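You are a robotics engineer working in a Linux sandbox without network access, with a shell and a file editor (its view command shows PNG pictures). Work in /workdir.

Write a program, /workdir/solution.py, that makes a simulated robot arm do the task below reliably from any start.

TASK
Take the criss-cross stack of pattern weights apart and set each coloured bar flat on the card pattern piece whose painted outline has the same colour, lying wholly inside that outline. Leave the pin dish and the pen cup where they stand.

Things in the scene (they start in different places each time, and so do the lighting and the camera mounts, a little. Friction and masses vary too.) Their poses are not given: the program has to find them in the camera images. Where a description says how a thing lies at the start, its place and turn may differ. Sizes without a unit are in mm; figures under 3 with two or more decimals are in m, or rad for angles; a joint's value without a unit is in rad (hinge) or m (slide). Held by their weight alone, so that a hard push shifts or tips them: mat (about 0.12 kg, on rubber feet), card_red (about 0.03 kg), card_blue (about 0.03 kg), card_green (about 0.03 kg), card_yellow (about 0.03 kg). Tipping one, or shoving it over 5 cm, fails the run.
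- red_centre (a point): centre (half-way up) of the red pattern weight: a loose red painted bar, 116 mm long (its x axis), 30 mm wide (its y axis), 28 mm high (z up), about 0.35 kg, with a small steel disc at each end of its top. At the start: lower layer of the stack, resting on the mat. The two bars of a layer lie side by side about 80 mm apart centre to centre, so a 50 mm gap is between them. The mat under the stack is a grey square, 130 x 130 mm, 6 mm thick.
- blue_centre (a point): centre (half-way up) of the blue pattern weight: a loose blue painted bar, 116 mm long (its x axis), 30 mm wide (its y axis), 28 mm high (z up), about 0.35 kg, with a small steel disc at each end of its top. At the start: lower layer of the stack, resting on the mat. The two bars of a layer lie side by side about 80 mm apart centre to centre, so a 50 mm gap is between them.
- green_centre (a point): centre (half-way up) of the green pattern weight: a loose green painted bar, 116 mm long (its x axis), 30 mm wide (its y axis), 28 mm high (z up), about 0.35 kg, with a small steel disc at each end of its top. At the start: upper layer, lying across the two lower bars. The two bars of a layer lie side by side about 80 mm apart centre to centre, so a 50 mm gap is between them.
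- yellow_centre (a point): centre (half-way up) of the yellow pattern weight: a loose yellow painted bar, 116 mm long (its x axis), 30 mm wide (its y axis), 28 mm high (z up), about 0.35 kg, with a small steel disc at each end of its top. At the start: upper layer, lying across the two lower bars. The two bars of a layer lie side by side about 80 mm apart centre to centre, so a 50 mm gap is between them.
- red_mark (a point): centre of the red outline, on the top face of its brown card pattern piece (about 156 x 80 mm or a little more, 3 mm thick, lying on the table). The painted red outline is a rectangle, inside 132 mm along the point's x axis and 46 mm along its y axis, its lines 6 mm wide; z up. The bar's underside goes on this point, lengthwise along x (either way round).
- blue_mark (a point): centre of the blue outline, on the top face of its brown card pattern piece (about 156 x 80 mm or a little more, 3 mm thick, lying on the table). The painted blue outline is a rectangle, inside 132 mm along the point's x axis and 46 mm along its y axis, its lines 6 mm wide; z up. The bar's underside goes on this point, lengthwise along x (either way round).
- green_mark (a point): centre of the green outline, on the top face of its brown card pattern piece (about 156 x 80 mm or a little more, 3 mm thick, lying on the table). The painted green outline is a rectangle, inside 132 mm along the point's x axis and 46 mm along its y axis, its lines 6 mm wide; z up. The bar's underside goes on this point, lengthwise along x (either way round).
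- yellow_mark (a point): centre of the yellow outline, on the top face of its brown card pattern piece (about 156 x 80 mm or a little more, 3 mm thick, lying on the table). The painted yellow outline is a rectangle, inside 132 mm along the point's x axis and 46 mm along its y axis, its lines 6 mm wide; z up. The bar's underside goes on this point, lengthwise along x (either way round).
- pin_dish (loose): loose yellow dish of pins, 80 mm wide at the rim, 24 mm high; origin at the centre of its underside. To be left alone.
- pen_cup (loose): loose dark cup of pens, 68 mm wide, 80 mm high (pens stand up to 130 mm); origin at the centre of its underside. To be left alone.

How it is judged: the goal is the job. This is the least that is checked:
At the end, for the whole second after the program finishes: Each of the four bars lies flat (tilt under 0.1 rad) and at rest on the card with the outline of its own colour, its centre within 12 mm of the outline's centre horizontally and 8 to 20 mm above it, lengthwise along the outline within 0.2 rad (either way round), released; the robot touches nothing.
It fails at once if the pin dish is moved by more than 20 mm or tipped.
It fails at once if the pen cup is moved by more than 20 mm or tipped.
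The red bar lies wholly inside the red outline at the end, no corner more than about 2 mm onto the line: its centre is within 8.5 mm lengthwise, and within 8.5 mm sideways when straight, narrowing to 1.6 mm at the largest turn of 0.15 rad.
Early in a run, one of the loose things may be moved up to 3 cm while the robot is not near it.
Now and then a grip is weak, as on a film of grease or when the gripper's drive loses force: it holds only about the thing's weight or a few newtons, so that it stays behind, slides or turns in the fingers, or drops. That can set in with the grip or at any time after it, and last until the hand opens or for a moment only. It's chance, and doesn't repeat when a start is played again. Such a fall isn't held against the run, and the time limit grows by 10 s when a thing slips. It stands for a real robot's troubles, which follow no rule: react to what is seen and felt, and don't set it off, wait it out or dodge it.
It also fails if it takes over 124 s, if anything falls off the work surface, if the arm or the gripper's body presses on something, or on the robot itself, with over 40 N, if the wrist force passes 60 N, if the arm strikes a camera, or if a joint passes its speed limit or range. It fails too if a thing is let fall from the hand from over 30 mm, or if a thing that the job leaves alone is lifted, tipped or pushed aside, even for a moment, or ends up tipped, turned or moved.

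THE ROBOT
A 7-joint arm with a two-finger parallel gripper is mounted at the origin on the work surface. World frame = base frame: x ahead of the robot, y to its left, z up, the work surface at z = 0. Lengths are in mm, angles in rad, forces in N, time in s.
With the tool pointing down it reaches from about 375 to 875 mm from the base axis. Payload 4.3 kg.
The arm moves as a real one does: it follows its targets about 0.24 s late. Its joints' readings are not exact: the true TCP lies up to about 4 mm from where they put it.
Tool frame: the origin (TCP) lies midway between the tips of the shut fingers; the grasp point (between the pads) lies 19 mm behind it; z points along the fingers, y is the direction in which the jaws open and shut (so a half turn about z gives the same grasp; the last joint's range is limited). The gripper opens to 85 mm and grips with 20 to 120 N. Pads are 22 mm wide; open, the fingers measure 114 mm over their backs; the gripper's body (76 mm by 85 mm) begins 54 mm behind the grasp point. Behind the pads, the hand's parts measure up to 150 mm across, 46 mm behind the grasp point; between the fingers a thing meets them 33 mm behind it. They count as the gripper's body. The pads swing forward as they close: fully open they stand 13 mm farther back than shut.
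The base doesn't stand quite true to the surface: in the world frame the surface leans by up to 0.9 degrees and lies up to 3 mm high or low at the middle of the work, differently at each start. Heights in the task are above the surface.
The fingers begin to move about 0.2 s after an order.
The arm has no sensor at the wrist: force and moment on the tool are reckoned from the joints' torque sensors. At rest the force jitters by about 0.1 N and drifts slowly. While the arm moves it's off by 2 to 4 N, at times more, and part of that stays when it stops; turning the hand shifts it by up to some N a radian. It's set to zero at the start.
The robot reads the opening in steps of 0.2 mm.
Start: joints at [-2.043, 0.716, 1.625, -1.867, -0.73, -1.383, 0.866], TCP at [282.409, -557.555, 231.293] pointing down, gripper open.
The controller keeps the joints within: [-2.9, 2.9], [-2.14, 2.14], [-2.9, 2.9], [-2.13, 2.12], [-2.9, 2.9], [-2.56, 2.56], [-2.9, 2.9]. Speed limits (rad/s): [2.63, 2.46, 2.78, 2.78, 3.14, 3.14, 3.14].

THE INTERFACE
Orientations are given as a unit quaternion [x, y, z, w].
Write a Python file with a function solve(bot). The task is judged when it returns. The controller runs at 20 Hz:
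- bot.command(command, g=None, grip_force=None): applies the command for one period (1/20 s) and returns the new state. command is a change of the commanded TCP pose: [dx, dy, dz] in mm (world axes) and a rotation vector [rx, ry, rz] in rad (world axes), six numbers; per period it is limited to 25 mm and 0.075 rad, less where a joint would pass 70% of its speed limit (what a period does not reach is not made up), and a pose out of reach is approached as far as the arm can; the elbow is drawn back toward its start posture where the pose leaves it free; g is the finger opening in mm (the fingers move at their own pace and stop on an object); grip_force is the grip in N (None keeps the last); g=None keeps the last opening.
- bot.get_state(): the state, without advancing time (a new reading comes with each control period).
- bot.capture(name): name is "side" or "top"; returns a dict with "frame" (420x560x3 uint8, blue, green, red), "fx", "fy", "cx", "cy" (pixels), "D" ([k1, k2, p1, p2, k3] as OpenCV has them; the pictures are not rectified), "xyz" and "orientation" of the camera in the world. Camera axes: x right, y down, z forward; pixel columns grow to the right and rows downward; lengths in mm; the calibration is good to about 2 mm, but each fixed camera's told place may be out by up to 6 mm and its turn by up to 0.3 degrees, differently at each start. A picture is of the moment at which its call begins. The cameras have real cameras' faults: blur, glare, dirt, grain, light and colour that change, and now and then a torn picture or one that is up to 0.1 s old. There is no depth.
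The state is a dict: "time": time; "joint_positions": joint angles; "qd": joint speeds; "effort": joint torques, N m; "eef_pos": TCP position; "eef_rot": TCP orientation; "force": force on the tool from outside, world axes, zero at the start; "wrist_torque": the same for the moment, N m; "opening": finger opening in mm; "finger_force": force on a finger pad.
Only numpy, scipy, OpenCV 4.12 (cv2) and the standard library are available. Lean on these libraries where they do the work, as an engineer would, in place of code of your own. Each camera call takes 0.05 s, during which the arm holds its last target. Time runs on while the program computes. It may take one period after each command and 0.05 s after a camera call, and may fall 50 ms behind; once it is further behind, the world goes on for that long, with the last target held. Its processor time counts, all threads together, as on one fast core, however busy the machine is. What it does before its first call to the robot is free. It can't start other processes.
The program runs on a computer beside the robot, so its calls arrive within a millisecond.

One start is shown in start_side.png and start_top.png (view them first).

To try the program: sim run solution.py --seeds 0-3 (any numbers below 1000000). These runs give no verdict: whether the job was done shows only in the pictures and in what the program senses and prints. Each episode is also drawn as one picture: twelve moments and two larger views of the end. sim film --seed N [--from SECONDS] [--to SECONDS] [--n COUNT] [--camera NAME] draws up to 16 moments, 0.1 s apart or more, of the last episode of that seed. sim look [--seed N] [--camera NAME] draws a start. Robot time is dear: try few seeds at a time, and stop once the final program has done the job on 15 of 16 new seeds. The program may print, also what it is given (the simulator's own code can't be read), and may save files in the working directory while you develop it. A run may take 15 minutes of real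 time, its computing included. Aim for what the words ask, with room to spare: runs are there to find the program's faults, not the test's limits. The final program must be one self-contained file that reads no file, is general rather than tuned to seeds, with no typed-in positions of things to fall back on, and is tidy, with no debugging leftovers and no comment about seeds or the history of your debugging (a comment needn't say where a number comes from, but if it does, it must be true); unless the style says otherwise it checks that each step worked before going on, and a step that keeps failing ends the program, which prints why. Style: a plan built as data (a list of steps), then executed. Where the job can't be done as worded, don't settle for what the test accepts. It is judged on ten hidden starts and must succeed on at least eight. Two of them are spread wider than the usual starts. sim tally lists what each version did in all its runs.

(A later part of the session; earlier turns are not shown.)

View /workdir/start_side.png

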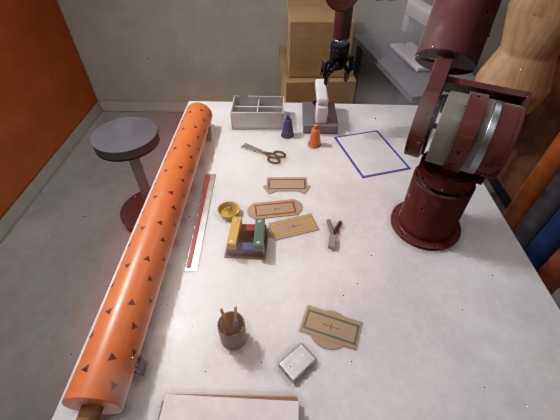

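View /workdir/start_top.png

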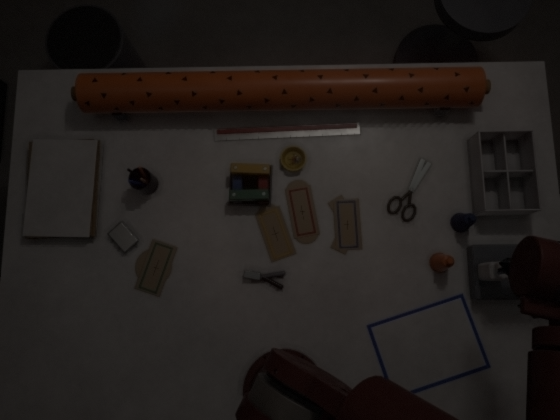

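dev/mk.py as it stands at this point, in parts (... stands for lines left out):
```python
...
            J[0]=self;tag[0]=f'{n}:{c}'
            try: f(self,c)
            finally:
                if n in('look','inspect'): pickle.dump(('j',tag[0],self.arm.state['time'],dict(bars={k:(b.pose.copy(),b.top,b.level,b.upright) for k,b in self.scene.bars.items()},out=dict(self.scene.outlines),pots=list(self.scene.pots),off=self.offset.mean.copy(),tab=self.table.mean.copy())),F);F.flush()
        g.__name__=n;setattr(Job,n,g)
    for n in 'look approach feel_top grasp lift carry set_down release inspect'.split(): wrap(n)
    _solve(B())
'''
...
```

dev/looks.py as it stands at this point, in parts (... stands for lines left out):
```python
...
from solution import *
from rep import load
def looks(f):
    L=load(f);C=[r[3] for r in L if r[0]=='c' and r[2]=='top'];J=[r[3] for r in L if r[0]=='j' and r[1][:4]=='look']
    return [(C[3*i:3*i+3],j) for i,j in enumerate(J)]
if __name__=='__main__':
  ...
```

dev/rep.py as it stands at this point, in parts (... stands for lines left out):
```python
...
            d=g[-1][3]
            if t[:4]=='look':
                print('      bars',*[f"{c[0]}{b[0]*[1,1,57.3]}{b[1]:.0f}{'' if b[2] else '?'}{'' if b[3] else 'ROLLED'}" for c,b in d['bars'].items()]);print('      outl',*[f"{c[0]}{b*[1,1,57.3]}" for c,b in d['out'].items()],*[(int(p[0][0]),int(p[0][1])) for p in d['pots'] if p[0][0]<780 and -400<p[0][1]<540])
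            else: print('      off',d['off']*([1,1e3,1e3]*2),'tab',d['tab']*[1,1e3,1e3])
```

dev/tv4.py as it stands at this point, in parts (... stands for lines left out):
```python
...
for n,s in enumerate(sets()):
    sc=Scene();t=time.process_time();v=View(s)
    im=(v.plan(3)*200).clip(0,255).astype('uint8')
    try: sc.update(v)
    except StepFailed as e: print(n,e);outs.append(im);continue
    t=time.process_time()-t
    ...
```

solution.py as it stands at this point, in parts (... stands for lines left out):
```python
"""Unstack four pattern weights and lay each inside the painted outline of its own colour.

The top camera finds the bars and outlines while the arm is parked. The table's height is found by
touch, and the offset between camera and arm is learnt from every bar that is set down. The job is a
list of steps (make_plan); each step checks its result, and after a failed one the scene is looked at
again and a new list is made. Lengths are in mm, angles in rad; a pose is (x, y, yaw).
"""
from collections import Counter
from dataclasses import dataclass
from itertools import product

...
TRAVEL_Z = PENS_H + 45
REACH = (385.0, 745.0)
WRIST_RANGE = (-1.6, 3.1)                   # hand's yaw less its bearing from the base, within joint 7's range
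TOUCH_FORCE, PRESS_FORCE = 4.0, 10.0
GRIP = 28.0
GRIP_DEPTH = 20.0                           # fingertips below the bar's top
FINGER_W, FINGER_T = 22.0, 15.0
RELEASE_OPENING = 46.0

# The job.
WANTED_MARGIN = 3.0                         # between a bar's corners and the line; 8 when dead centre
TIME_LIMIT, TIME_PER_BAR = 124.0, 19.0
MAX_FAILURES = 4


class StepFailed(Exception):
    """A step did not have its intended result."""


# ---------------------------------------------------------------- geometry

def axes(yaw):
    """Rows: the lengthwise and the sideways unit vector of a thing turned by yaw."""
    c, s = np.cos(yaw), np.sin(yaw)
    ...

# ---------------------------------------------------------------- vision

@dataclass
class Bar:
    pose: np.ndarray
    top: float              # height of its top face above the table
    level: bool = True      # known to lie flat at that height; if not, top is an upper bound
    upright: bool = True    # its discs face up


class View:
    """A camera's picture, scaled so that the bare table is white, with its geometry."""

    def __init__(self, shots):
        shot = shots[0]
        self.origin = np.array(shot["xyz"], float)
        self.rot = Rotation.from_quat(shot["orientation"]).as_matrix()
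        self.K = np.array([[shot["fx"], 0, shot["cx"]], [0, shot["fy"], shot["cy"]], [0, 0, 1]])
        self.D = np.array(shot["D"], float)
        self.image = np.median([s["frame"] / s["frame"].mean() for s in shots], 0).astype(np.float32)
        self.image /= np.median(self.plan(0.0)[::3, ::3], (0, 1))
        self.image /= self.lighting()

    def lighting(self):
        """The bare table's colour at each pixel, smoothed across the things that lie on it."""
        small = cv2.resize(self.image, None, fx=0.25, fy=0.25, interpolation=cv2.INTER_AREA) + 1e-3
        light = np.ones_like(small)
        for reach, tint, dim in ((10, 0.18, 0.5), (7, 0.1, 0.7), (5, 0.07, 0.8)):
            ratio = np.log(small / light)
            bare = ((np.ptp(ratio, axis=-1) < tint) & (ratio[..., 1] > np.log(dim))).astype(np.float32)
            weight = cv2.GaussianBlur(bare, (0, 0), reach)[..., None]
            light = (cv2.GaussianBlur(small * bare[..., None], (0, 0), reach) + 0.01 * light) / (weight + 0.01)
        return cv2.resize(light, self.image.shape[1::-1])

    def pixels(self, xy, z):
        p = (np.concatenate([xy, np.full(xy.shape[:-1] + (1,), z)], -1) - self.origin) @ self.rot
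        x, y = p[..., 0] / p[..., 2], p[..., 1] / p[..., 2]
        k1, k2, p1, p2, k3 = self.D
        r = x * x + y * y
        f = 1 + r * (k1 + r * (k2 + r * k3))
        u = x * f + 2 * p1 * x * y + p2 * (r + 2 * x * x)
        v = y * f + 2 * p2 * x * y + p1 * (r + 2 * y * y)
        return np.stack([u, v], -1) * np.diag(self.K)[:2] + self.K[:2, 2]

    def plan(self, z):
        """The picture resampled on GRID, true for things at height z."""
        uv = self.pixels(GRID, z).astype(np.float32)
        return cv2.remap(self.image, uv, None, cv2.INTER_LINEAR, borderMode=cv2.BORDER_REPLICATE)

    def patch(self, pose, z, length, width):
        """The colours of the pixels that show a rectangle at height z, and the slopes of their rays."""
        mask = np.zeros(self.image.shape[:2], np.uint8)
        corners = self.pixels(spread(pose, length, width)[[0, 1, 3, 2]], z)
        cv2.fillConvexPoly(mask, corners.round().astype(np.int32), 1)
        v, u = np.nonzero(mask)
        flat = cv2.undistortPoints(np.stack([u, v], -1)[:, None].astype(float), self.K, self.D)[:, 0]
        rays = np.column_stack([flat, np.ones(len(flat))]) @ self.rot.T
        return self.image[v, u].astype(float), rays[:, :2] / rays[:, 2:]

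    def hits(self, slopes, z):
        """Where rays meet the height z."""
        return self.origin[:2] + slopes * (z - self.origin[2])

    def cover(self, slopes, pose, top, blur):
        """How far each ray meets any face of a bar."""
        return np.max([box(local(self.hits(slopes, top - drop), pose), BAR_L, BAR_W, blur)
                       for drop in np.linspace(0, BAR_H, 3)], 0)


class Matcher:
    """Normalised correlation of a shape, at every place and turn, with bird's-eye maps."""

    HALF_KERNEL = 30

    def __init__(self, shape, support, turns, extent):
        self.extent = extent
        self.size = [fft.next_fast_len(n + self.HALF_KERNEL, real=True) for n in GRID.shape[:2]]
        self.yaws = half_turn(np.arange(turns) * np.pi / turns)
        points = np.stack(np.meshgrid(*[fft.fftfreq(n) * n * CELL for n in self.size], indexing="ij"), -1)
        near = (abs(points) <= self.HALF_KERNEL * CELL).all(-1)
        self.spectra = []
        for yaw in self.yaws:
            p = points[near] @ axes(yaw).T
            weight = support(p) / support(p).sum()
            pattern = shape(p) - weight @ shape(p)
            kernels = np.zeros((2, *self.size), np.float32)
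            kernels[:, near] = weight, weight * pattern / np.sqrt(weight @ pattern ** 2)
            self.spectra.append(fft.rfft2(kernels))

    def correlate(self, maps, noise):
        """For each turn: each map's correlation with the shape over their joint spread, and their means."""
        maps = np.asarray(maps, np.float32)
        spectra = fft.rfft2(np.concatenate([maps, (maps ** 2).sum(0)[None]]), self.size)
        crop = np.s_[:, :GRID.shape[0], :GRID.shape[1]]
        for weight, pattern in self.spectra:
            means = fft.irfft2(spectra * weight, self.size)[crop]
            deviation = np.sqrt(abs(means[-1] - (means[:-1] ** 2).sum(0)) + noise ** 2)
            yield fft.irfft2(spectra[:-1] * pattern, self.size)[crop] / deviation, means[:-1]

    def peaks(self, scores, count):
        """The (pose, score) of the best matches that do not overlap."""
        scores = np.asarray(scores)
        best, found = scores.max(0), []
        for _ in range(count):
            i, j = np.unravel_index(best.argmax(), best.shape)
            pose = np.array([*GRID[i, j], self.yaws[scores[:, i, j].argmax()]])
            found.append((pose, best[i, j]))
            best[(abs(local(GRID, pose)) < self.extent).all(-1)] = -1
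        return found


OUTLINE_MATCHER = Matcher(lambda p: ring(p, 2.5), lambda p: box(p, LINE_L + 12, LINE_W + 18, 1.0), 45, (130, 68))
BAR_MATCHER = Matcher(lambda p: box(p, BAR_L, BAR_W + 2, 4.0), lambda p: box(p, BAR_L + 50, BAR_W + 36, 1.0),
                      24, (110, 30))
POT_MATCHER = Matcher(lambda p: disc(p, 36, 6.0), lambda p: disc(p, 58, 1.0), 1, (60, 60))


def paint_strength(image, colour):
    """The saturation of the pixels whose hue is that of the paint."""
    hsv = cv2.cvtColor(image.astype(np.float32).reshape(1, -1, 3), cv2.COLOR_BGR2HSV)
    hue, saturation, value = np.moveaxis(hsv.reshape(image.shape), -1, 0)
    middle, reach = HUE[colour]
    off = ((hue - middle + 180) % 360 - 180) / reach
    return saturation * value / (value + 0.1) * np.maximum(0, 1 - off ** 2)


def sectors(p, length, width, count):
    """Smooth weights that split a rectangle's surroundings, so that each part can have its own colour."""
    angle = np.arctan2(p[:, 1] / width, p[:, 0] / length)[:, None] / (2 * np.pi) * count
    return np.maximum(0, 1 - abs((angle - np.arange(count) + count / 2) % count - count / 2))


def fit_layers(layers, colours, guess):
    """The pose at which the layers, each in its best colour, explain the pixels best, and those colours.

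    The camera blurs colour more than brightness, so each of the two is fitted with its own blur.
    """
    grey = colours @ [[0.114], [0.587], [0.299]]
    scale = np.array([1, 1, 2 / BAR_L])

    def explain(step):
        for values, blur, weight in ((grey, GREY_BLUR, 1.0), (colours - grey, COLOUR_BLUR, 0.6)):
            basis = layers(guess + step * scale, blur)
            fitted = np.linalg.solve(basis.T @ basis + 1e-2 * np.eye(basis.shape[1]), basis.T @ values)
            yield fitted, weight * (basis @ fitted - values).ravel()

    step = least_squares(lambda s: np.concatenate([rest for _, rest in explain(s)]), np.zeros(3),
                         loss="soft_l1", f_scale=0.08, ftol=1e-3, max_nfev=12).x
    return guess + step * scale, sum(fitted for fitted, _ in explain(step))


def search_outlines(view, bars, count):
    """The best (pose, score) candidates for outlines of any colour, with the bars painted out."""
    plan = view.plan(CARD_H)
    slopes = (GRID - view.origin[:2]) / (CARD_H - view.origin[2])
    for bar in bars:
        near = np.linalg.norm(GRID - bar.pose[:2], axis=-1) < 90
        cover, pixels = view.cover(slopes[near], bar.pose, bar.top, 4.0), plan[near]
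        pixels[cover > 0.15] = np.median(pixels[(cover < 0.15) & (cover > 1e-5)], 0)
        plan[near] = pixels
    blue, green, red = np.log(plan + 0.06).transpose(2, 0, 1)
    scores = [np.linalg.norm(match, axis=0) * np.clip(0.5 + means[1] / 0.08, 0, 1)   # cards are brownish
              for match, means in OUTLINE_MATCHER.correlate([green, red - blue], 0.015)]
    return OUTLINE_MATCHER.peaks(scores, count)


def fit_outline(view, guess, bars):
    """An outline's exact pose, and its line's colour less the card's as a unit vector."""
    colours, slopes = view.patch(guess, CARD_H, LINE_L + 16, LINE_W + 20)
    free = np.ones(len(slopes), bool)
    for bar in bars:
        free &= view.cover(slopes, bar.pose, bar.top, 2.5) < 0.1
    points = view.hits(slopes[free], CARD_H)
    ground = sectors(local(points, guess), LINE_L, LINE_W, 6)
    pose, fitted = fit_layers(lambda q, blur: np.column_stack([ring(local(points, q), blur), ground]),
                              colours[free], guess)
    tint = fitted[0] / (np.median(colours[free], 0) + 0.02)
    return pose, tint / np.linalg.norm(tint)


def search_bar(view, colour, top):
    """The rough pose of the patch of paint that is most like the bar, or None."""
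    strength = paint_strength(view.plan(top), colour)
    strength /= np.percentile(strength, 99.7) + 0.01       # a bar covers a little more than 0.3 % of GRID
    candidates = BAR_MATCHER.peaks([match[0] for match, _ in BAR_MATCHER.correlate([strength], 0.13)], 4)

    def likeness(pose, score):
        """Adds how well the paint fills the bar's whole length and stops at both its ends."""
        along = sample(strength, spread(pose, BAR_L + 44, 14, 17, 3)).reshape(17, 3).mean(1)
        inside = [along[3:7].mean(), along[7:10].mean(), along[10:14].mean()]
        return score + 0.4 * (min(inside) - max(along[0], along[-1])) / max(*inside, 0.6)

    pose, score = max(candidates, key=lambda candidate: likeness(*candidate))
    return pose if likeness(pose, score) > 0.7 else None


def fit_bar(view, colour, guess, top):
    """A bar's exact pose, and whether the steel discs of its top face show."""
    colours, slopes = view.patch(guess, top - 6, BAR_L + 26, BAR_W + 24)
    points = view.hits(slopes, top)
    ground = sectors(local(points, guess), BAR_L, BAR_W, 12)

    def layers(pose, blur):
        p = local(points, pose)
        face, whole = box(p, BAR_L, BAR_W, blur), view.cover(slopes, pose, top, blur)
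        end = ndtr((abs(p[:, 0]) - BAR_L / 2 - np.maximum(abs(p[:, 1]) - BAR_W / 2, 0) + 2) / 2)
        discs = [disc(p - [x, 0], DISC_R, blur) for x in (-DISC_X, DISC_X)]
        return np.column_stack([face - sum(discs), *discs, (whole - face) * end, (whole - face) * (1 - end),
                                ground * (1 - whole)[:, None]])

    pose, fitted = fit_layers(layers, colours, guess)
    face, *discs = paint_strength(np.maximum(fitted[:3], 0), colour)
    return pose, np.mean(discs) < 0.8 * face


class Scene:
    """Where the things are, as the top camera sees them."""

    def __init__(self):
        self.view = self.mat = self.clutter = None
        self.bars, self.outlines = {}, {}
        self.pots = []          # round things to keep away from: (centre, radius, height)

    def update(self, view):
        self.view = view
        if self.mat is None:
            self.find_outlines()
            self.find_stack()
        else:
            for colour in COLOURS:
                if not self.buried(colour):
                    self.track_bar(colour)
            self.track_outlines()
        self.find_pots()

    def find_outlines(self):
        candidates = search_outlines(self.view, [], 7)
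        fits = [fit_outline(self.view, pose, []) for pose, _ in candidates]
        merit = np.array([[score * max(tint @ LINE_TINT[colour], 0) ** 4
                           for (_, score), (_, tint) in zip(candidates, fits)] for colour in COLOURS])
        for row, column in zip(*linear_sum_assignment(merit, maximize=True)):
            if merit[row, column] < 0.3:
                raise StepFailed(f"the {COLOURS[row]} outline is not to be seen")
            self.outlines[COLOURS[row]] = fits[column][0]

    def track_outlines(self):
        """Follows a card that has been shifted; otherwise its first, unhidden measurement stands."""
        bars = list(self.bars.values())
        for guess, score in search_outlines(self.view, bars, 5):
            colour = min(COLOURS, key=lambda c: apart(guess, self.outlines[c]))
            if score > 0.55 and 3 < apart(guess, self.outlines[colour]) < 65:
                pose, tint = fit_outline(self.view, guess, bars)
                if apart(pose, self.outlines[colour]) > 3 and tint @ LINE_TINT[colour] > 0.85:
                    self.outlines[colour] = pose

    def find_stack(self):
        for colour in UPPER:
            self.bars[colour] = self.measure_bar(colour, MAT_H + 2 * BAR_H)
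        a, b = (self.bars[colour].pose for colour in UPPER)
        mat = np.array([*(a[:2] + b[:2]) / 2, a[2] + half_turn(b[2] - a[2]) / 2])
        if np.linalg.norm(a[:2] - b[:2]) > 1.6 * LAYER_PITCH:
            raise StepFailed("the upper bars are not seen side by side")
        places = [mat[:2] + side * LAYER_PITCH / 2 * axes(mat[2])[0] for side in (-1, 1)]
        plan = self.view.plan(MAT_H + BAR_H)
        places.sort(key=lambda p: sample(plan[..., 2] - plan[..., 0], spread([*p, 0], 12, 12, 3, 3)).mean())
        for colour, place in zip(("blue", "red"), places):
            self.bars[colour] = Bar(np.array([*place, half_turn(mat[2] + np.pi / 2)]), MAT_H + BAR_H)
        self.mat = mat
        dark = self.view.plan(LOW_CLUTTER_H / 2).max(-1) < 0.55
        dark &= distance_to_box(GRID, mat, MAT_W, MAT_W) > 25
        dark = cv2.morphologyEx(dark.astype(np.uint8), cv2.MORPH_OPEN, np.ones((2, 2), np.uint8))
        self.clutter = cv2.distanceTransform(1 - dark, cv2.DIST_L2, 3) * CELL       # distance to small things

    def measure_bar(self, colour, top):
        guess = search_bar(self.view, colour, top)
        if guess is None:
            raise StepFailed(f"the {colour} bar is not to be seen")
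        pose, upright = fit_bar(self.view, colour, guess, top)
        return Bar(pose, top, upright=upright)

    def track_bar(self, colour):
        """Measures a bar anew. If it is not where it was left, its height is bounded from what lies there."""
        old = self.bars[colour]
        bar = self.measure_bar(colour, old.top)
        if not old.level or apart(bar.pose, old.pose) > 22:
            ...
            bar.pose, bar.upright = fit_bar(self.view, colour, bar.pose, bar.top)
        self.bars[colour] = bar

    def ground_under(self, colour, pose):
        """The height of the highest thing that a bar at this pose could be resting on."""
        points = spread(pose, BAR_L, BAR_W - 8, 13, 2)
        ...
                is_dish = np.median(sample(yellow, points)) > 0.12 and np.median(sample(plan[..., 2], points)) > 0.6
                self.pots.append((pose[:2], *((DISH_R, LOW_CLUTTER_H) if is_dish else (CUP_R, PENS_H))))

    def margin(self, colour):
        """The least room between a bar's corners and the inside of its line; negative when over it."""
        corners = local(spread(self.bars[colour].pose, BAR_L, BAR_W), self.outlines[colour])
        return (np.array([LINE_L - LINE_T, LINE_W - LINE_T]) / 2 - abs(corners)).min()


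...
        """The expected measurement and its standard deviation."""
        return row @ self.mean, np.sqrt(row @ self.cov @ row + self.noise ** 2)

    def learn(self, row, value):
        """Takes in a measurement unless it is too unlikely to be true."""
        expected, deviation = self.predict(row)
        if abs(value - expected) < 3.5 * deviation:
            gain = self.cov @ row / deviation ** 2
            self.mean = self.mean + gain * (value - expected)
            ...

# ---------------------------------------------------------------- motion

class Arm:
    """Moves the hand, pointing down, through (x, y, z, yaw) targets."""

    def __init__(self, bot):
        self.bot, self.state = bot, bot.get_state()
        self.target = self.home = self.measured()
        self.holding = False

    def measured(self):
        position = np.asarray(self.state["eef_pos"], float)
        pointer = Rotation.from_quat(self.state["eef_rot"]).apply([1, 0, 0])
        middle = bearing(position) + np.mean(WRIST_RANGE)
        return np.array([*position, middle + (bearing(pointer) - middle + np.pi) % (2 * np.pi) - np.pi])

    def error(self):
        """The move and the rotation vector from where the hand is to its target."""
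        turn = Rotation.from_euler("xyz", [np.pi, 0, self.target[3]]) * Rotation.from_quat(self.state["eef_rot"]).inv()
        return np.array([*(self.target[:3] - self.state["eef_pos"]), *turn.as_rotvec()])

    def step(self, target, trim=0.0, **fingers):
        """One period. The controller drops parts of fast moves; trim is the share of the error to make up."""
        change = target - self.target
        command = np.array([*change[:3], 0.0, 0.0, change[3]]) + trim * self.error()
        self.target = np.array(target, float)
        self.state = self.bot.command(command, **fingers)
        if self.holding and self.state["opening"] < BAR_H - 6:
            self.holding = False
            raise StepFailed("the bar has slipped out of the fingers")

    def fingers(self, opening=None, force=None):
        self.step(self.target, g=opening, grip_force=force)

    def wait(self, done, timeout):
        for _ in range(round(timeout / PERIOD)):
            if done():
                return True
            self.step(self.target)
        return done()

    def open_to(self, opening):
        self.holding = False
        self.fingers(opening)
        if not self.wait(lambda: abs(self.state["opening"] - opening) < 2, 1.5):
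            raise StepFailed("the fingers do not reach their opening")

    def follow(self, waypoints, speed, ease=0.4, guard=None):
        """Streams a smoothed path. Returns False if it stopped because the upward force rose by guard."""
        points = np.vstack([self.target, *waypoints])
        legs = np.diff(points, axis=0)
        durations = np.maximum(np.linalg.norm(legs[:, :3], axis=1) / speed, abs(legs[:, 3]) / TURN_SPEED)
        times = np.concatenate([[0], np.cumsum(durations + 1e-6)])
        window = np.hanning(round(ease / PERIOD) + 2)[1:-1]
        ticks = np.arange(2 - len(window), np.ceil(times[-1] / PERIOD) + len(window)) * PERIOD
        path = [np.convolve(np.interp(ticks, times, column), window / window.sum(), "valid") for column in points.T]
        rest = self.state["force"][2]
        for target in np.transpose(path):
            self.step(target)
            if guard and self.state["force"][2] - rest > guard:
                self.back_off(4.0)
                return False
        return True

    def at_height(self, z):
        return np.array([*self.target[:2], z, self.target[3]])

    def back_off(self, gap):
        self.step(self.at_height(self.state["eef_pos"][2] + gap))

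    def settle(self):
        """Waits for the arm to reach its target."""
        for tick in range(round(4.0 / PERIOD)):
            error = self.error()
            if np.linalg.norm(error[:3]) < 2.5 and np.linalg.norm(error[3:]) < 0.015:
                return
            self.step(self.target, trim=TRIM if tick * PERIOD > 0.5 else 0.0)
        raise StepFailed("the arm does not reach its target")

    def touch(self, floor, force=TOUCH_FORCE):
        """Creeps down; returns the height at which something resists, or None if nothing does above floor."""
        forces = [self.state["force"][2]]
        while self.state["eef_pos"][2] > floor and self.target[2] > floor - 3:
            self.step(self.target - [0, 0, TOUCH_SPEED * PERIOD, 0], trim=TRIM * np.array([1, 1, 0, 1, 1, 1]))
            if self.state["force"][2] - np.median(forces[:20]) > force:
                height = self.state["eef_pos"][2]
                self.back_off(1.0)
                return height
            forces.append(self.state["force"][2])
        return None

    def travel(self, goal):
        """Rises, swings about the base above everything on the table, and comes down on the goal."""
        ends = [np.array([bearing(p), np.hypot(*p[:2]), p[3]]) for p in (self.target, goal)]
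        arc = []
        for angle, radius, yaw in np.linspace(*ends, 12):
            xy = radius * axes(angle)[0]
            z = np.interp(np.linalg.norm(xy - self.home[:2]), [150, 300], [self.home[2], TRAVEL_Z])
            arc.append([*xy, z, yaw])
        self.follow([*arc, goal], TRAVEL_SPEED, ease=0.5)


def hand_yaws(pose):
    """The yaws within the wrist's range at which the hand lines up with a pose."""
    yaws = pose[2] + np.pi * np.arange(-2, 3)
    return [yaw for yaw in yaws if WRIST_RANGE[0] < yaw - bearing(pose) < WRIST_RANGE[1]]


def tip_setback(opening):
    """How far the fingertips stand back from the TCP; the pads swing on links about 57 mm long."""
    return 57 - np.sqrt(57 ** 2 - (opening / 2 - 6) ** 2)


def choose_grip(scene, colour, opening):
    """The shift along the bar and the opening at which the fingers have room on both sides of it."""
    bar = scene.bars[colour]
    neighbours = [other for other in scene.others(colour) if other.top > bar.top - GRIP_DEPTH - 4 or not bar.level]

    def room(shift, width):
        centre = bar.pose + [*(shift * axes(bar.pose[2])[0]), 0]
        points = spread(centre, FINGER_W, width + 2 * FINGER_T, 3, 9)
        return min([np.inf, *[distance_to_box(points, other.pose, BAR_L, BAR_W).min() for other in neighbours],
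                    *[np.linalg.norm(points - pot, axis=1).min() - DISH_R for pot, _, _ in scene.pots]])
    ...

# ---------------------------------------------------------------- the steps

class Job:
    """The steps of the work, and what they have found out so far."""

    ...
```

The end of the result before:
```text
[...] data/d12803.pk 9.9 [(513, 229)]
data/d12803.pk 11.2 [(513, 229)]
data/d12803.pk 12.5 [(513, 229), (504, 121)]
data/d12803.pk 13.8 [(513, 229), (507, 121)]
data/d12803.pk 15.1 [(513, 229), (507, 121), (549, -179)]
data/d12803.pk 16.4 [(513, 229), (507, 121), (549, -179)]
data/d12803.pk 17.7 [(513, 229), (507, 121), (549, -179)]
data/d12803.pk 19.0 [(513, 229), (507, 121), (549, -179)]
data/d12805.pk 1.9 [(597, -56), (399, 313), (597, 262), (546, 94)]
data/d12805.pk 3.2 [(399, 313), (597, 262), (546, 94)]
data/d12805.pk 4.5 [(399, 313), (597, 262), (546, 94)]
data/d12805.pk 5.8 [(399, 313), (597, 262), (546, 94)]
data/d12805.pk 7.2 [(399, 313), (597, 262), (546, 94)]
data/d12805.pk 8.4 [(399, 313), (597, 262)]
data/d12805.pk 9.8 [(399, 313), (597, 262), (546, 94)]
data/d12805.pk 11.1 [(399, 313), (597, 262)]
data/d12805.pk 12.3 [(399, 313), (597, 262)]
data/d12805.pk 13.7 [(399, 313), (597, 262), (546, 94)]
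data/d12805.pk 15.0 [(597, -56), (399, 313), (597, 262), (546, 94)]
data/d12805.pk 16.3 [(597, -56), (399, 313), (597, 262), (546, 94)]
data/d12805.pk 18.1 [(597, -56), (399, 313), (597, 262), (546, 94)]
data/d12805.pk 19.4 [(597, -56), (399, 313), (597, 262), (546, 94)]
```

```bash
cd /workdir; python3 - <<'E'
s=open('solution.py').read()
def R(a,b):
    global s
    assert s.count(a)==1,(s.count(a),a)
    s=s.replace(a,b)
R('''touch, and the offset between camera and arm is learnt from every bar that is set down. The job is a
list of steps (make_plan); each step checks its result, and after a failed one the scene is looked at
again and a new list is made. Lengths are in mm, angles in rad; a pose is (x, y, yaw).
''','''touch, and the offset between camera and arm is learnt from every bar that is set down. A bar lying
on a card creeps slowly lengthwise, so the work ends with a quick round that centres the bars again.

The job is a list of steps (make_plan). Each step checks its result; after a failed one, as after every
look at the scene, the list is made anew. Lengths are in mm, angles in rad; a pose is (x, y, yaw).
''')
R("from collections import Counter\n","from collections import Counter, deque\n")
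R("TOUCH_FORCE, PRESS_FORCE = 4.0, 10.0\nGRIP = 28.0","TOUCH_FORCE, BUMP_FORCE = 4.0, 8.0\nGRIP, OFF_CENTRE_GRIP = 21.0, 32.0")
R('''WANTED_MARGIN = 3.0                         # between a bar's corners and the line; 8 when dead centre
TIME_LIMIT, TIME_PER_BAR = 124.0, 19.0
''','''GOOD_MARGIN = 2.0                           # between a bar's corners and the line; 8 when dead centre
USUAL_CREEP = 0.2                           # mm/s, away from the card's centre
TIME_LIMIT, SLIP_ALLOWANCE = 124.0, 10.0
TIME_PER_NUDGE, TIME_PER_TRIP = 5.5, 3.5    # centring one bar; going to or from the parking place
''')
R('''    upright: bool = True    # its discs face up
''','''    upright: bool = True    # its discs face up
    seen: float = None      # when the pose was measured
    creep: float = 0.0      # its speed along its length

    def pose_at(self, time):
        """Where it will have crept to."""
        travelled = 0.0 if self.seen is None else self.creep * (time - self.seen)
        return self.pose + [*(travelled * axes(self.pose[2])[0]), 0]
''')
R('''    """The saturation of the pixels whose hue is that of the paint."""''','''    """The chroma of the pixels whose hue is that of the paint."""''')
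R("return saturation * value / (value + 0.1) * np.maximum(0, 1 - off ** 2)","return saturation * value * np.maximum(0, 1 - off ** 2)")
R('''def search_bar(view, colour, top):
    """The rough pose of the patch of paint that is most like the bar, or None."""''','''def search_bar(view, colour, top, expected):
    """The rough pose of the patch of paint that is most like the bar, or None; expected may be None."""''')
R('''        return score + 0.4 * (min(inside) - max(along[0], along[-1])) / max(*inside, 0.6)
''','''        familiar = expected is not None and apart(pose, expected) < 30
        return score + 0.5 * (min(inside) - max(along[0], along[-1])) / max(*inside, 0.7) + 0.1 * familiar
''')
R("Adds how well the paint fills the bar's whole length and stops at both its ends.","Favours paint that fills the bar's whole length, stops at both ends and lies where expected.")
R('''    face, *discs = paint_strength(np.maximum(fitted[:3], 0), colour)
''','''    shades = np.maximum(fitted[:3], 0.01)
    face, *discs = paint_strength(shades / shades.max(1, keepdims=True), colour)
''')
R('''        self.view = self.mat = self.clutter = None
''','''        self.view = self.time = self.mat = self.clutter = None
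''')
R('''    def update(self, view):
        self.view = view
''','''    def update(self, view, time):
        self.view, self.time = view, time
''')
R('''            self.track_outlines()
        self.find_pots()''','''            self.track_outlines(view)
        self.find_pots()''')
R('''    def track_outlines(self):''','''    def track_outlines(self, view):''')
R("search_outlines(self.view, bars, 5)","search_outlines(view, bars, 5)")
R("fit_outline(self.view, guess, bars)","fit_outline(view, guess, bars)")
i=s.index('    def measure_bar(');j=s.index('    def ground_under')
s=s[:i]+'''    def measure_bar(self, colour, top, expected=None):
        guess = search_bar(self.view, colour, top, expected)
        if guess is None:
            raise StepFailed(f"the {colour} bar is not to be seen")
        pose, upright = fit_bar(self.view, colour, guess, top)
        return Bar(pose, top, upright=upright, seen=self.time)

    def track_bar(self, colour):
        """Measures a bar anew. If it is not where it was left, its height is bounded from what lies there."""
        old = self.bars[colour]
        bar = self.bars[colour] = self.measure_bar(colour, old.top, old.pose)
        along = axes(bar.pose[2])[0]
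        if not old.level or apart(bar.pose, old.pose_at(self.time)) > 24:
            bar.top, bar.level = self.ground_under(colour, bar.pose) + BAR_H, False
            bar.pose, bar.upright = fit_bar(self.view, colour, bar.pose, bar.top)
        elif self.on_card(colour):
            if old.seen is not None and self.time - old.seen > 8:
                bar.creep = np.clip(along @ (bar.pose - old.pose)[:2] / (self.time - old.seen), -0.5, 0.5)
            else:
                bar.creep = USUAL_CREEP * np.clip(along @ (bar.pose - self.outlines[colour])[:2] / 2, -1, 1)

'''+s[j:]
R('''    def margin(self, colour):
        """The least room between a bar's corners and the inside of its line; negative when over it."""
        corners = local(spread(self.bars[colour].pose, BAR_L, BAR_W), self.outlines[colour])
''','''    def on_card(self, colour):
        """Whether the bar lies wholly on its own card."""
        bar = self.bars[colour]
        return bar.level and bar.top == CARD_H + BAR_H and self.margin(colour, self.time) > -13

    def margin(self, colour, time):
        """The least room between a bar's corners and the inside of its line; negative when over it."""
        corners = local(spread(self.bars[colour].pose_at(time), BAR_L, BAR_W), self.outlines[colour])
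''')
R('''    def learn(self, row, value):
        """Takes in a measurement unless it is too unlikely to be true."""
        expected, deviation = self.predict(row)
        if abs(value - expected) < 3.5 * deviation:''','''    def learn(self, row, value, certain=False):
        """Takes in a measurement; one that is not certain is dropped if it is too unlikely."""
        expected, deviation = self.predict(row)
        if certain or abs(value - expected) < 3.5 * deviation:''')

i=s.index('class Arm:');j=s.index('def hand_yaws')
s=s[:i]+'''class Arm:
    """Moves the hand, pointing down, through (x, y, z, yaw) targets."""

    def __init__(self, bot):
        self.bot, self.state = bot, bot.get_state()
        self.target = self.home = self.measured()
        self.forces = deque([self.state["force"][2]], maxlen=12)
        self.holding = False

    def measured(self):
        position = np.asarray(self.state["eef_pos"], float)
        pointer = Rotation.from_quat(self.state["eef_rot"]).apply([1, 0, 0])
        middle = bearing(position) + np.mean(WRIST_RANGE)
        return np.array([*position, middle + (bearing(pointer) - middle + np.pi) % (2 * np.pi) - np.pi])

    def error(self):
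        """The move and the rotation vector from where the hand is to its target."""
        turn = Rotation.from_euler("xyz", [np.pi, 0, self.target[3]]) * Rotation.from_quat(self.state["eef_rot"]).inv()
        return np.array([*(self.target[:3] - self.state["eef_pos"]), *turn.as_rotvec()])

    def push(self):
        """The rise of the upward force on the hand over its recent level."""
        return self.forces[-1] - np.median(self.forces)

    def step(self, target, trim=0.0, **fingers):
        """One period. The controller drops parts of fast moves; trim is the share of the error to make up."""
        change = target - self.target
        command = np.array([*change[:3], 0.0, 0.0, change[3]]) + trim * self.error()
        self.target = np.array(target, float)
        self.state = self.bot.command(command, **fingers)
        self.forces.append(self.state["force"][2])
        if self.holding and self.state["opening"] < BAR_H - 6:
            self.holding = False
            raise Slipped("the bar has slipped out of the fingers")

    def fingers(self, opening, force=None):
        self.step(self.target, g=opening, grip_force=force)

    def wait(self, done, timeout):
        for _ in range(round(timeout / PERIOD)):
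            if done():
                return True
            self.step(self.target)
        return done()

    def open_to(self, opening):
        self.holding = False
        self.fingers(opening)
        if not self.wait(lambda: self.state["opening"] > opening - 9, 1.5):
            raise StepFailed("the fingers do not open")

    def follow(self, waypoints, speed, ease=0.4, guarded=False):
        """Streams a smoothed path, at one speed or one per leg. Returns False if it was stopped by a bump."""
        points = np.vstack([self.target, *waypoints])
        legs = np.diff(points, axis=0)
        durations = np.maximum(np.linalg.norm(legs[:, :3], axis=1) / speed, abs(legs[:, 3]) / TURN_SPEED)
        times = np.concatenate([[0], np.cumsum(durations + 1e-6)])
        window = np.hanning(round(ease / PERIOD) + 2)[1:-1]
        ticks = np.arange(2 - len(window), np.ceil(times[-1] / PERIOD) + len(window)) * PERIOD
        path = [np.convolve(np.interp(ticks, times, column), window / window.sum(), "valid") for column in points.T]
        for target in np.transpose(path):
            self.step(target)
            if guarded and self.bumped():
                return False
        return True

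    def at_height(self, z):
        return np.array([*self.target[:2], z, self.target[3]])

    def back_off(self, gap):
        self.step(self.at_height(self.state["eef_pos"][2] + gap))

    def bumped(self):
        """Backs off if the hand has run into something below it."""
        bump = self.push() > BUMP_FORCE
        if bump:
            self.back_off(4.0)
        return bump

    def settle(self, tolerance=2.5, guarded=False):
        """Waits for the arm to reach its target. Returns False if it was stopped by a bump."""
        for tick in range(round(4.0 / PERIOD)):
            error = self.error()
            if np.linalg.norm(error[:3]) < tolerance and np.linalg.norm(error[3:]) < 0.006 * tolerance:
                return True
            self.step(self.target, trim=TRIM if tick * PERIOD > 0.5 else 0.0)
            if guarded and self.bumped():
                return False
        raise StepFailed("the arm does not reach its target")

    def lower(self, z, speed):
        """Goes straight down to z. Returns False if it was stopped by a bump."""
        return self.follow([self.at_height(z)], speed, ease=0.2, guarded=True) and self.settle(guarded=True)

    def touch(self, floor):
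        """Creeps down; returns the height at which something resists, or None if nothing does above floor."""
        first = np.median(self.forces)
        while self.state["eef_pos"][2] > floor and self.target[2] > floor - 5:
            self.step(self.target - [0, 0, TOUCH_SPEED * PERIOD, 0], trim=TRIM * np.array([1, 1, 0, 1, 1, 1]))
            if self.push() > TOUCH_FORCE or self.forces[-1] - first > 1.5 * BUMP_FORCE:
                height = self.state["eef_pos"][2]
                self.back_off(1.0)
                return height
        return None

    def arc(self, goal):
        """Points (x, y, yaw) of a swing about the base from the present target to the goal."""
        ends = [np.array([bearing(p), np.hypot(*p[:2]), p[3]]) for p in (self.target, goal)]
        return np.array([[*(radius * axes(angle)[0]), yaw] for angle, radius, yaw in np.linspace(*ends, 12)])

    def travel(self, goal, height=TRAVEL_Z):
        """Rises to the height, swings about the base, and comes down on the goal."""
        path = [[x, y, np.interp(np.linalg.norm([x, y] - self.home[:2]), [150, 300], [self.home[2], height]), yaw]
                for x, y, yaw in self.arc(goal)]
        vertical = TRAVEL_SPEED if height == TRAVEL_Z else LIFT_SPEED * 1.5
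        self.follow([*path, goal], np.array([vertical, *[TRAVEL_SPEED] * (len(path) - 1), vertical]), ease=0.5)


'''+s[j:]
R('''    """A step did not have its intended result."""
''','''    """A step did not have its intended result."""


class Slipped(StepFailed):
    """The bar has left the fingers."""
''')
i=s.index('class Job:')
s=s[:i]+'''@dataclass
class Move:
    """One bar's way from where it lies to its outline."""
    colour: str
    source: np.ndarray      # the bar's pose as the camera has it
    pick: np.ndarray        # the hand's pose at either end
    place: np.ndarray
    opening: float
    grip: float
    nudge: bool             # only a short shift on its card
    top: float = None       # height of the bar's top at the start, as the arm measures it
    hang: float = None      # from the TCP down to the held bar's underside
    route: np.ndarray = None
    underside: float = None     # above the table while carried
    released: float = None      # the time of the release


class Job:
    """The steps of the work, and what they have found out so far."""

    def __init__(self, bot):
        self.bot, self.arm, self.scene = bot, Arm(bot), Scene()
        self.table = LinearModel([2.5, 0.007, 0.007], 0.9)          # its height, as the arm measures it
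        self.offset = LinearModel([5.0, 0.008, 0.008] * 2, 1.3)     # arm's coordinates less the camera's
        self.felt = False       # whether the table's height has been measured by touch
        self.move = None
        self.unseen = []        # finished moves whose result has not been looked at
        self.deadline = TIME_LIMIT

    @property
    def time(self):
        return self.arm.state["time"]

    def to_arm(self, pose):
        return pose + [*(self.offset.predict(offset_terms(pose, axis))[0] for axis in np.eye(2)), 0]

    def sideways_doubt(self, pose):
        """How far off the arm may be from the centre line of a bar that the camera sees at this pose."""
        return 3 * self.offset.predict(offset_terms(pose, axes(pose[2])[1]))[1]

    def table_at(self, point):
        """The table's expected height, and how far off that may be."""
        height, deviation = self.table.predict(plane_terms(point))
        return height, 3 * deviation

    def view(self):
        return View([self.bot.capture("top") for _ in range(3)])

    def look(self, _=None):
        """Parks the arm, measures the scene, and learns from the bars laid since the last look."""
        if np.linalg.norm(self.arm.target[:3] - self.arm.home[:3]) > 1:
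            self.arm.travel(self.arm.home)
            self.arm.settle(10.0)
        self.scene.update(self.view(), self.time)
        self.arm.step(self.arm.target)
        for move in self.unseen:
            self.learn_offset(move)
            print(f"{self.time:5.1f} s  {move.colour} bar laid, "
                  f"margin to its line {self.scene.margin(move.colour, self.time):.1f} mm")
        self.unseen = []

    def learn_offset(self, move):
        """The jaws centre a bar sideways, and lengthwise it keeps its place in them."""
        seen = self.scene.bars[move.colour].pose
        if self.scene.on_card(move.colour) and abs(half_turn(seen[2] - move.place[2])) < 0.06:
            along, across = axes(move.place[2])
            self.offset.learn(offset_terms(seen, across), across @ (move.place - seen)[:2], certain=not move.nudge)
            if not move.nudge and self.scene.time - move.released < 7:      # later it will have crept too far
                before = axes(move.pick[2])[0]
                self.offset.learn(offset_terms(seen, along) - offset_terms(move.source, before),
                                  along @ (move.place - seen)[:2] - before @ (move.pick - move.source)[:2])

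    def glance(self, colour):
        """Checks, as far as the arm lets the camera see, that the cards still lie where they did."""
        self.scene.track_outlines(self.view())
        self.aim(colour, self.move.top)

    def aim(self, colour, top=None):
        """Works out where the hand grips the bar and where it sets it down."""
        bar = self.scene.bars[colour]
        seen = bar.pose_at(self.time + TIME_PER_TRIP)
        shift, opening = choose_grip(self.scene, colour, BAR_W + 2 * np.clip(self.sideways_doubt(seen) + 5, 11, 17))
        source, goal = self.to_arm(seen), self.to_arm(self.scene.outlines[colour])
        first, second = min(product(hand_yaws(source), hand_yaws(goal)),
                            key=lambda yaws: 2 * abs(yaws[1] - yaws[0]) + abs(yaws[0] - self.arm.target[3]
                                                                             + bearing(self.arm.target) - bearing(source)))
        shift *= np.sign(np.cos(first - seen[2]))
        pick = np.array([*(source[:2] + shift * axes(first)[0]), first])
        place = np.array([*(goal[:2] + shift * axes(second)[0]), second])
        self.move = Move(colour, seen, pick, place, opening, GRIP if abs(shift) < 20 else OFF_CENTRE_GRIP,
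                         nudge=self.scene.on_card(colour) and abs(second - first) < 0.5,
                         top=self.table_at(pick)[0] + bar.top if top is None else top)

    def approach(self, colour):
        """Brings the hand just above the bar: shut if its height is to be felt, else open."""
        self.aim(colour)
        arm, move, scene = self.arm, self.move, self.scene
        arm.fingers(move.opening if self.felt and scene.bars[colour].level else 0.0, move.grip)
        goal = np.array([*move.pick[:2], move.top + self.table_at(move.pick)[1] + 12, move.pick[2]])
        path = arm.arc(goal)[:, :2]
        open_ground = arm.target[2] < TRAVEL_Z - 20 and all(
            np.linalg.norm(path - centre, axis=1).min() > size + 100
            for centre, size, height in scene.pots if height > LOW_CLUTTER_H)
        arm.travel(goal, max(bar.top for bar in scene.bars.values()) + 45 if open_ground else TRAVEL_Z)
        arm.settle(8.0)

    def feel_top(self, colour):
        """Finds the height of the bar's top with the shut fingertips."""
        bar, arm = self.scene.bars[colour], self.arm
        table, doubt = self.table_at(self.move.pick)
        arm.settle()
        arm.lower(self.move.top + doubt + (1 if bar.level else 3), 40.0)
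        top = arm.touch(table + (bar.top if bar.level else BAR_H) - doubt - 4)
        if top is None:
            bar.level = False
            raise StepFailed("no bar is felt where one was seen")
        if bar.level:
            self.table.learn(plane_terms(self.move.pick), top - bar.top)
            self.felt = True
        else:
            bar.top = top - table
            bar.pose, _ = fit_bar(self.scene.view, colour, bar.pose, bar.top)
        self.aim(colour, top)
        arm.follow([arm.at_height(top + 5), [*self.move.pick[:2], top + 5, arm.target[3]]], 50.0, ease=0.15)
        arm.open_to(self.move.opening)

    def grasp(self, colour):
        """Lowers the open fingers past the bar's top, creeping if they could land on it, and shuts them."""
        arm, move, bar = self.arm, self.move, self.scene.bars[colour]
        clear = True
        if not bar.level or self.sideways_doubt(move.source) > (move.opening - BAR_W) / 2 - 3:
            edge = move.top - tip_setback(move.opening)
            clear = arm.lower(edge + 2.5, 60.0) and arm.touch(edge - 2.5) is None
        if not (clear and arm.lower(move.top - GRIP_DEPTH, 60.0)):
            bar.level = False
            raise StepFailed("a finger has landed on something")
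        arm.fingers(0.0, move.grip)
        arm.wait(lambda: arm.state["finger_force"] > GRIP / 3 and arm.state["opening"] < BAR_W + 2, 1.2)
        arm.step(arm.target)
        if not BAR_H - 3 < arm.state["opening"] < BAR_W + 4:
            bar.level = False
            raise StepFailed(f"the fingers have stopped at {arm.state['opening']:.0f} mm, not at the bar's width")
        arm.holding = True
        bar.seen = None
        move.pick = arm.measured()[[0, 1, 3]]
        move.hang = arm.state["eef_pos"][2] - (move.top - BAR_H)

    def carry_height(self, point):
        return self.table_at(point)[0] + self.move.underside + self.move.hang

    def lift(self, colour):
        arm, move, bar = self.arm, self.move, self.scene.bars[colour]
        if move.nudge:
            move.route, move.underside = [move.place], CARD_H + 5
        else:
            move.route, underside = choose_route(self.scene, colour, move.pick, move.place)
            move.underside = max(underside, bar.top - BAR_H + GRIP_DEPTH + 4)
        arm.follow([arm.at_height(self.carry_height(move.pick))], LIFT_SPEED, ease=0.25)
        if not arm.wait(lambda: arm.error()[2] < 6, 1.5):
            raise StepFailed("the hand does not rise")

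    def carry(self, colour):
        move = self.move
        self.scene.bars[colour].level = move.nudge      # if it falls now, it may lie anyhow
        self.arm.follow([[*p[:2], self.carry_height(p), p[2]] for p in move.route],
                        *((LIFT_SPEED, 0.2) if move.nudge else (CARRY_SPEED, 0.5)))
        self.arm.settle(4.0)

    def set_down(self, colour):
        """Lowers the bar until the card carries it; it meets the card early if it has slid in the fingers."""
        arm, move = self.arm, self.move
        table, doubt = self.table_at(move.place)
        expected = table + CARD_H + move.hang
        doubt = 1.5 if move.nudge else doubt + 0.5
        if not arm.lower(expected + doubt, 30.0 if move.nudge else 55.0):
            arm.settle()
        height = arm.touch(expected - doubt - 2.5)
        self.scene.bars[colour] = Bar(self.scene.outlines[colour], CARD_H + BAR_H)
        if height is None:
            arm.holding = False
            raise StepFailed("the card is not felt under the bar")
        if not move.nudge and height < expected + doubt:
            self.table.learn(plane_terms(move.place), height - CARD_H - move.hang)
        move.place = arm.measured()[[0, 1, 3]]

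    def release(self, _):
        self.arm.open_to(RELEASE_OPENING)
        self.move.released = self.time
        self.unseen.append(self.move)
        self.arm.follow([self.arm.at_height(self.arm.target[2] + GRIP_DEPTH)], LIFT_SPEED, ease=0.1)

    def withdraw(self, _=None):
        self.arm.follow([self.arm.at_height(TRAVEL_Z)], TRAVEL_SPEED)
        self.arm.settle(10.0)

    def let_go(self):
        """After a failed step: frees the hand, first lowering any bar in it until that is carried."""
        arm = self.arm
        if arm.holding:
            arm.holding = False
            arm.touch(self.table_at(arm.target)[0] - 10)
        if arm.state["opening"] > BAR_H - 6:
            arm.open_to(max(RELEASE_OPENING, arm.state["opening"]))


# ---------------------------------------------------------------- the plan

SHIFT_BAR = [Job.grasp, Job.lift, Job.carry, Job.set_down, Job.release]
LOOK = (Job.look, None)


def plan_transfers(job, colours):
    """Steps that bring the bars to their cards, topmost first, with a look before each one not yet measured."""
    bars, plan = job.scene.bars, []
    for colour in sorted(colours, key=lambda c: (job.scene.buried(c), bars[c].level, -round(bars[c].top / BAR_H))):
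        if plan and (colour in UPPER or job.scene.buried(colour)):
            plan.append(LOOK)
        first = not job.felt and not plan
        steps = [Job.approach, *[Job.feel_top] * (first or not bars[colour].level), *[Job.glance] * first, *SHIFT_BAR]
        plan += [(step, colour) for step in steps]
    return plan + [LOOK]


def plan_nudges(job):
    """Steps that centre every bar that would be too near its line when they end, as far as time allows."""
    def margin(colour, delay):
        return job.scene.margin(colour, job.time + delay)

    if min(margin(colour, 2.0) for colour in COLOURS) > GOOD_MARGIN:
        return []
    colours = []
    for _ in COLOURS:
        duration = 2 * TIME_PER_TRIP + max(len(colours), 1) * TIME_PER_NUDGE
        colours = [colour for colour in COLOURS if colour in colours or margin(colour, duration) < GOOD_MARGIN + 0.5]
    left = job.deadline - job.time - TIME_PER_TRIP - 2.0
    colours = sorted(colours, key=lambda colour: margin(colour, duration))[:max(int(left / TIME_PER_NUDGE), 0)]
    if not colours:
        return []
    colours.sort(key=lambda colour: -bearing(job.scene.outlines[colour]))       # towards the parking place
    plan = [(step, colour) for colour in colours for step in [Job.approach, *SHIFT_BAR]]
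    return plan + [LOOK if left - len(colours) * TIME_PER_NUDGE > TIME_PER_TRIP + 1 else (Job.withdraw, None)]


def make_plan(job):
    """The steps that remain, as (step, colour), from what is known of the scene."""
    astray = [colour for colour in COLOURS if not job.scene.on_card(colour)]
    return plan_transfers(job, astray) if astray else plan_nudges(job)


def report(job):
    for colour in COLOURS:
        if any(move.colour == colour for move in job.unseen):
            print(f"{colour}: centred once more, with no time left to look at it")
        else:
            margin = job.scene.margin(colour, job.time)
            print(f"{colour}: {abs(margin):.1f} mm {'inside' if margin > 0 else 'OVER'} its line"
                  + ("" if job.scene.bars[colour].upright else ", but NOT top side up"))


def solve(bot):
    job, failures = Job(bot), Counter()
    plan = [LOOK]
    while plan:
        step, colour = plan.pop(0)
        try:
            step(job, colour)
        except StepFailed as reason:
            print(f"{job.time:5.1f} s  {step.__name__} ({colour or 'scene'}) failed: {reason}")
            job.deadline += SLIP_ALLOWANCE * isinstance(reason, Slipped)
            failures[step, colour] += 1
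            job.let_go()
            if failures[step, colour] >= MAX_FAILURES:
                print(f"Giving up: {step.__name__} has failed {MAX_FAILURES} times.")
                return
            plan = [LOOK]
        else:
            if step is Job.look:
                plan = make_plan(job)
    print(f"Finished after {job.time:.1f} s.")
    report(job)
'''
open('solution.py','w').write(s)
E
sed -i "s/'look approach feel_top grasp lift carry set_down release inspect'.split(): wrap(n)/'look approach glance feel_top grasp lift carry set_down release withdraw'.split(): wrap(n)\n    global SHIFT_BAR,LOOK\n    SHIFT_BAR=[getattr(Job,f.__name__) for f in SHIFT_BAR];LOOK=(Job.look,None)/; s/(b.pose.copy(),b.top,b.level,b.upright)/(b.pose.copy(),b.top,b.level,b.upright,b.creep)/" dev/mk.py
sed -i "s/if r\[0\]=='c' and r\[2\]=='top'/if r[0]=='c' and r[1][:4]=='look'/" dev/looks.py
sed -i "s/            else: print('      off'/                print('      off'/" dev/rep.py
sed -i 's/sc.update(v)/sc.update(v,0)/' dev/tv4.py; OMP_NUM_THREADS=1 python3 dev/tv4.py
OMP_NUM_THREADS=1 python3 - <<'E'
import sys,glob;sys.path[:0]=['dev','.']
from solution import *
from looks import looks
np.set_printoptions(precision=1,suppress=True)
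for f in sorted(glob.glob('data/old/r*')+glob.glob('data/r*.pk')):
    for c,j in looks(f)[1:9]:
        v=View(c);o=[]
        for col in COLOURS:
            g=search_bar(v,col,j['bars'][col][1],None)
            if g is None:o.append(None);continue
            p,u=fit_bar(v,col,g,j['bars'][col][1]);d=apart(p,j['bars'][col][0]);o.append((round(d,1).item(),bool(u)) if d<5 else (p,bool(u)))
        print(f[-9:],o)
E
```

```text
36 green (-12, 41) Bar(pose=array([386.74, 258.9 ,  -1.56]), top=62.0, level=True, upright=np.True_, seen=0, creep=0.0)
2.991242792999998 0.06383315099998299
8_9618.pk [(1.3, True), (0.0, True), (array([ 578.8, -108.1,    0.3]), True), (array([576.7, -16.2,   0.3]), True)]
8_9618.pk [(0.0, True), (0.0, True), (array([ 578.8, -108.2,    0.3]), True), (array([576.8, -16.1,   0.2]), True)]
8_9618.pk [(0.0, True), (0.8, True), (array([ 576.4, -107.5,    0.3]), True), (array([576. , -16.2,   0.3]), True)]
8_9618.pk [(2.2, True), (array([ 538.2, -177.1,   -0.2]), True), (0.0, True), (0.0, True)]
8_9618.pk [(0.0, True), (array([ 534.8, -176.8,   -0.2]), True), (0.0, True), (0.0, True)]
8_9618.pk [(0.0, True), (array([ 530. , -176.3,   -0.2]), True), (0.0, True), (0.0, True)]
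8_9618.pk [(0.0, True), (array([ 526.6, -175.7,   -0.2]), True), (0.0, True), (0.0, True)]
8_9618.pk [(0.0, True), (array([ 521.8, -175. ,   -0.2]), True), (0.0, True), (0.0, True)]
5_9621.pk [(0.0, True), (0.0, True), (array([ 459.4, -190.8,   -0.5]), True), (array([ 503.4, -124.6,   -0.3]), True)]
5_9621.pk [(0.0, True), (0.0, True), (array([ 459.6, -190.9,   -0.5]), True), (array([ 504.3, -124.9,   -0.3]), True)]
5_9621.pk [(0.4, True), (0.0, True), (array([ 459.5, -190.8,   -0.5]), True), (array([ 503.4, -124.6,   -0.3]), True)]
5_9621.pk [(0.4, True), (0.0, True), (array([ 459.3, -190.7,   -0.5]), True), (array([ 507.5, -126. ,   -0.3]), True)]
_12803.pk [(0.0, True), (0.0, True), (array([ 578.8, -108.1,    0.3]), True), (array([576.6, -16.2,   0.2]), True)]
_12803.pk [(0.0, True), (array([ 536.4, -177.4,   -0.2]), True), (0.0, True), (0.0, True)]
_12803.pk [(0.0, True), (0.4, True), (0.0, True), (0.0, True)]
_12803.pk [(0.0, True), (0.3, True), (0.0, True), (1.3, True)]
_12803.pk [(1.5, True), (0.1, True), (0.0, True), (0.4, True)]
_12803.pk [(0.0, True), (0.1, True), (0.0, True), (0.0, True)]
_12803.pk [(0.7, True), (0.1, True), (0.0, True), (0.0, True)]
_12803.pk [(0.0, True), (0.1, True), (0.0, True), (0.0, True)]
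_12805.pk [(array([ 465.3, -158. ,    1.2]), True), (1.0, True), (array([ 258.4, -483. ,   -1.4]), False), (array([ 252.7, -369. ,   -1.2]), False)]
_12805.pk [(array([ 468.6, -151.1,    1.2]), True), (0.4, True), (array([ 254.1, -472.9,   -1.4]), False), None]
_12805.pk [(array([ 482.9, -162.7,    1.1]), True), (0.5, True), (array([ 254.2, -472.9,   -1.4]), False), None]
_12805.pk [(3.4, True), (array([ 534.6, -184.6,    1.2]), True), (array([ 254.2, -472.7,   -1.4]), False), (array([ 503.4, -124.6,   -0.3]), True)]
_12805.pk [(4.0, True), (3.3, True), (array([ 480.7, -206.3,   -0.5]), True), (2.5, True)]
_12805.pk [(4.6, True), (3.0, True), (2.7, True), (array([ 516.6, -130.9,   -0.4]), True)]
_12805.pk [(1.1, True), (1.0, True), (1.3, True), (0.9, True)]
_12805.pk [(1.5, True), (0.9, True), (1.1, True), (0.7, True)]
```

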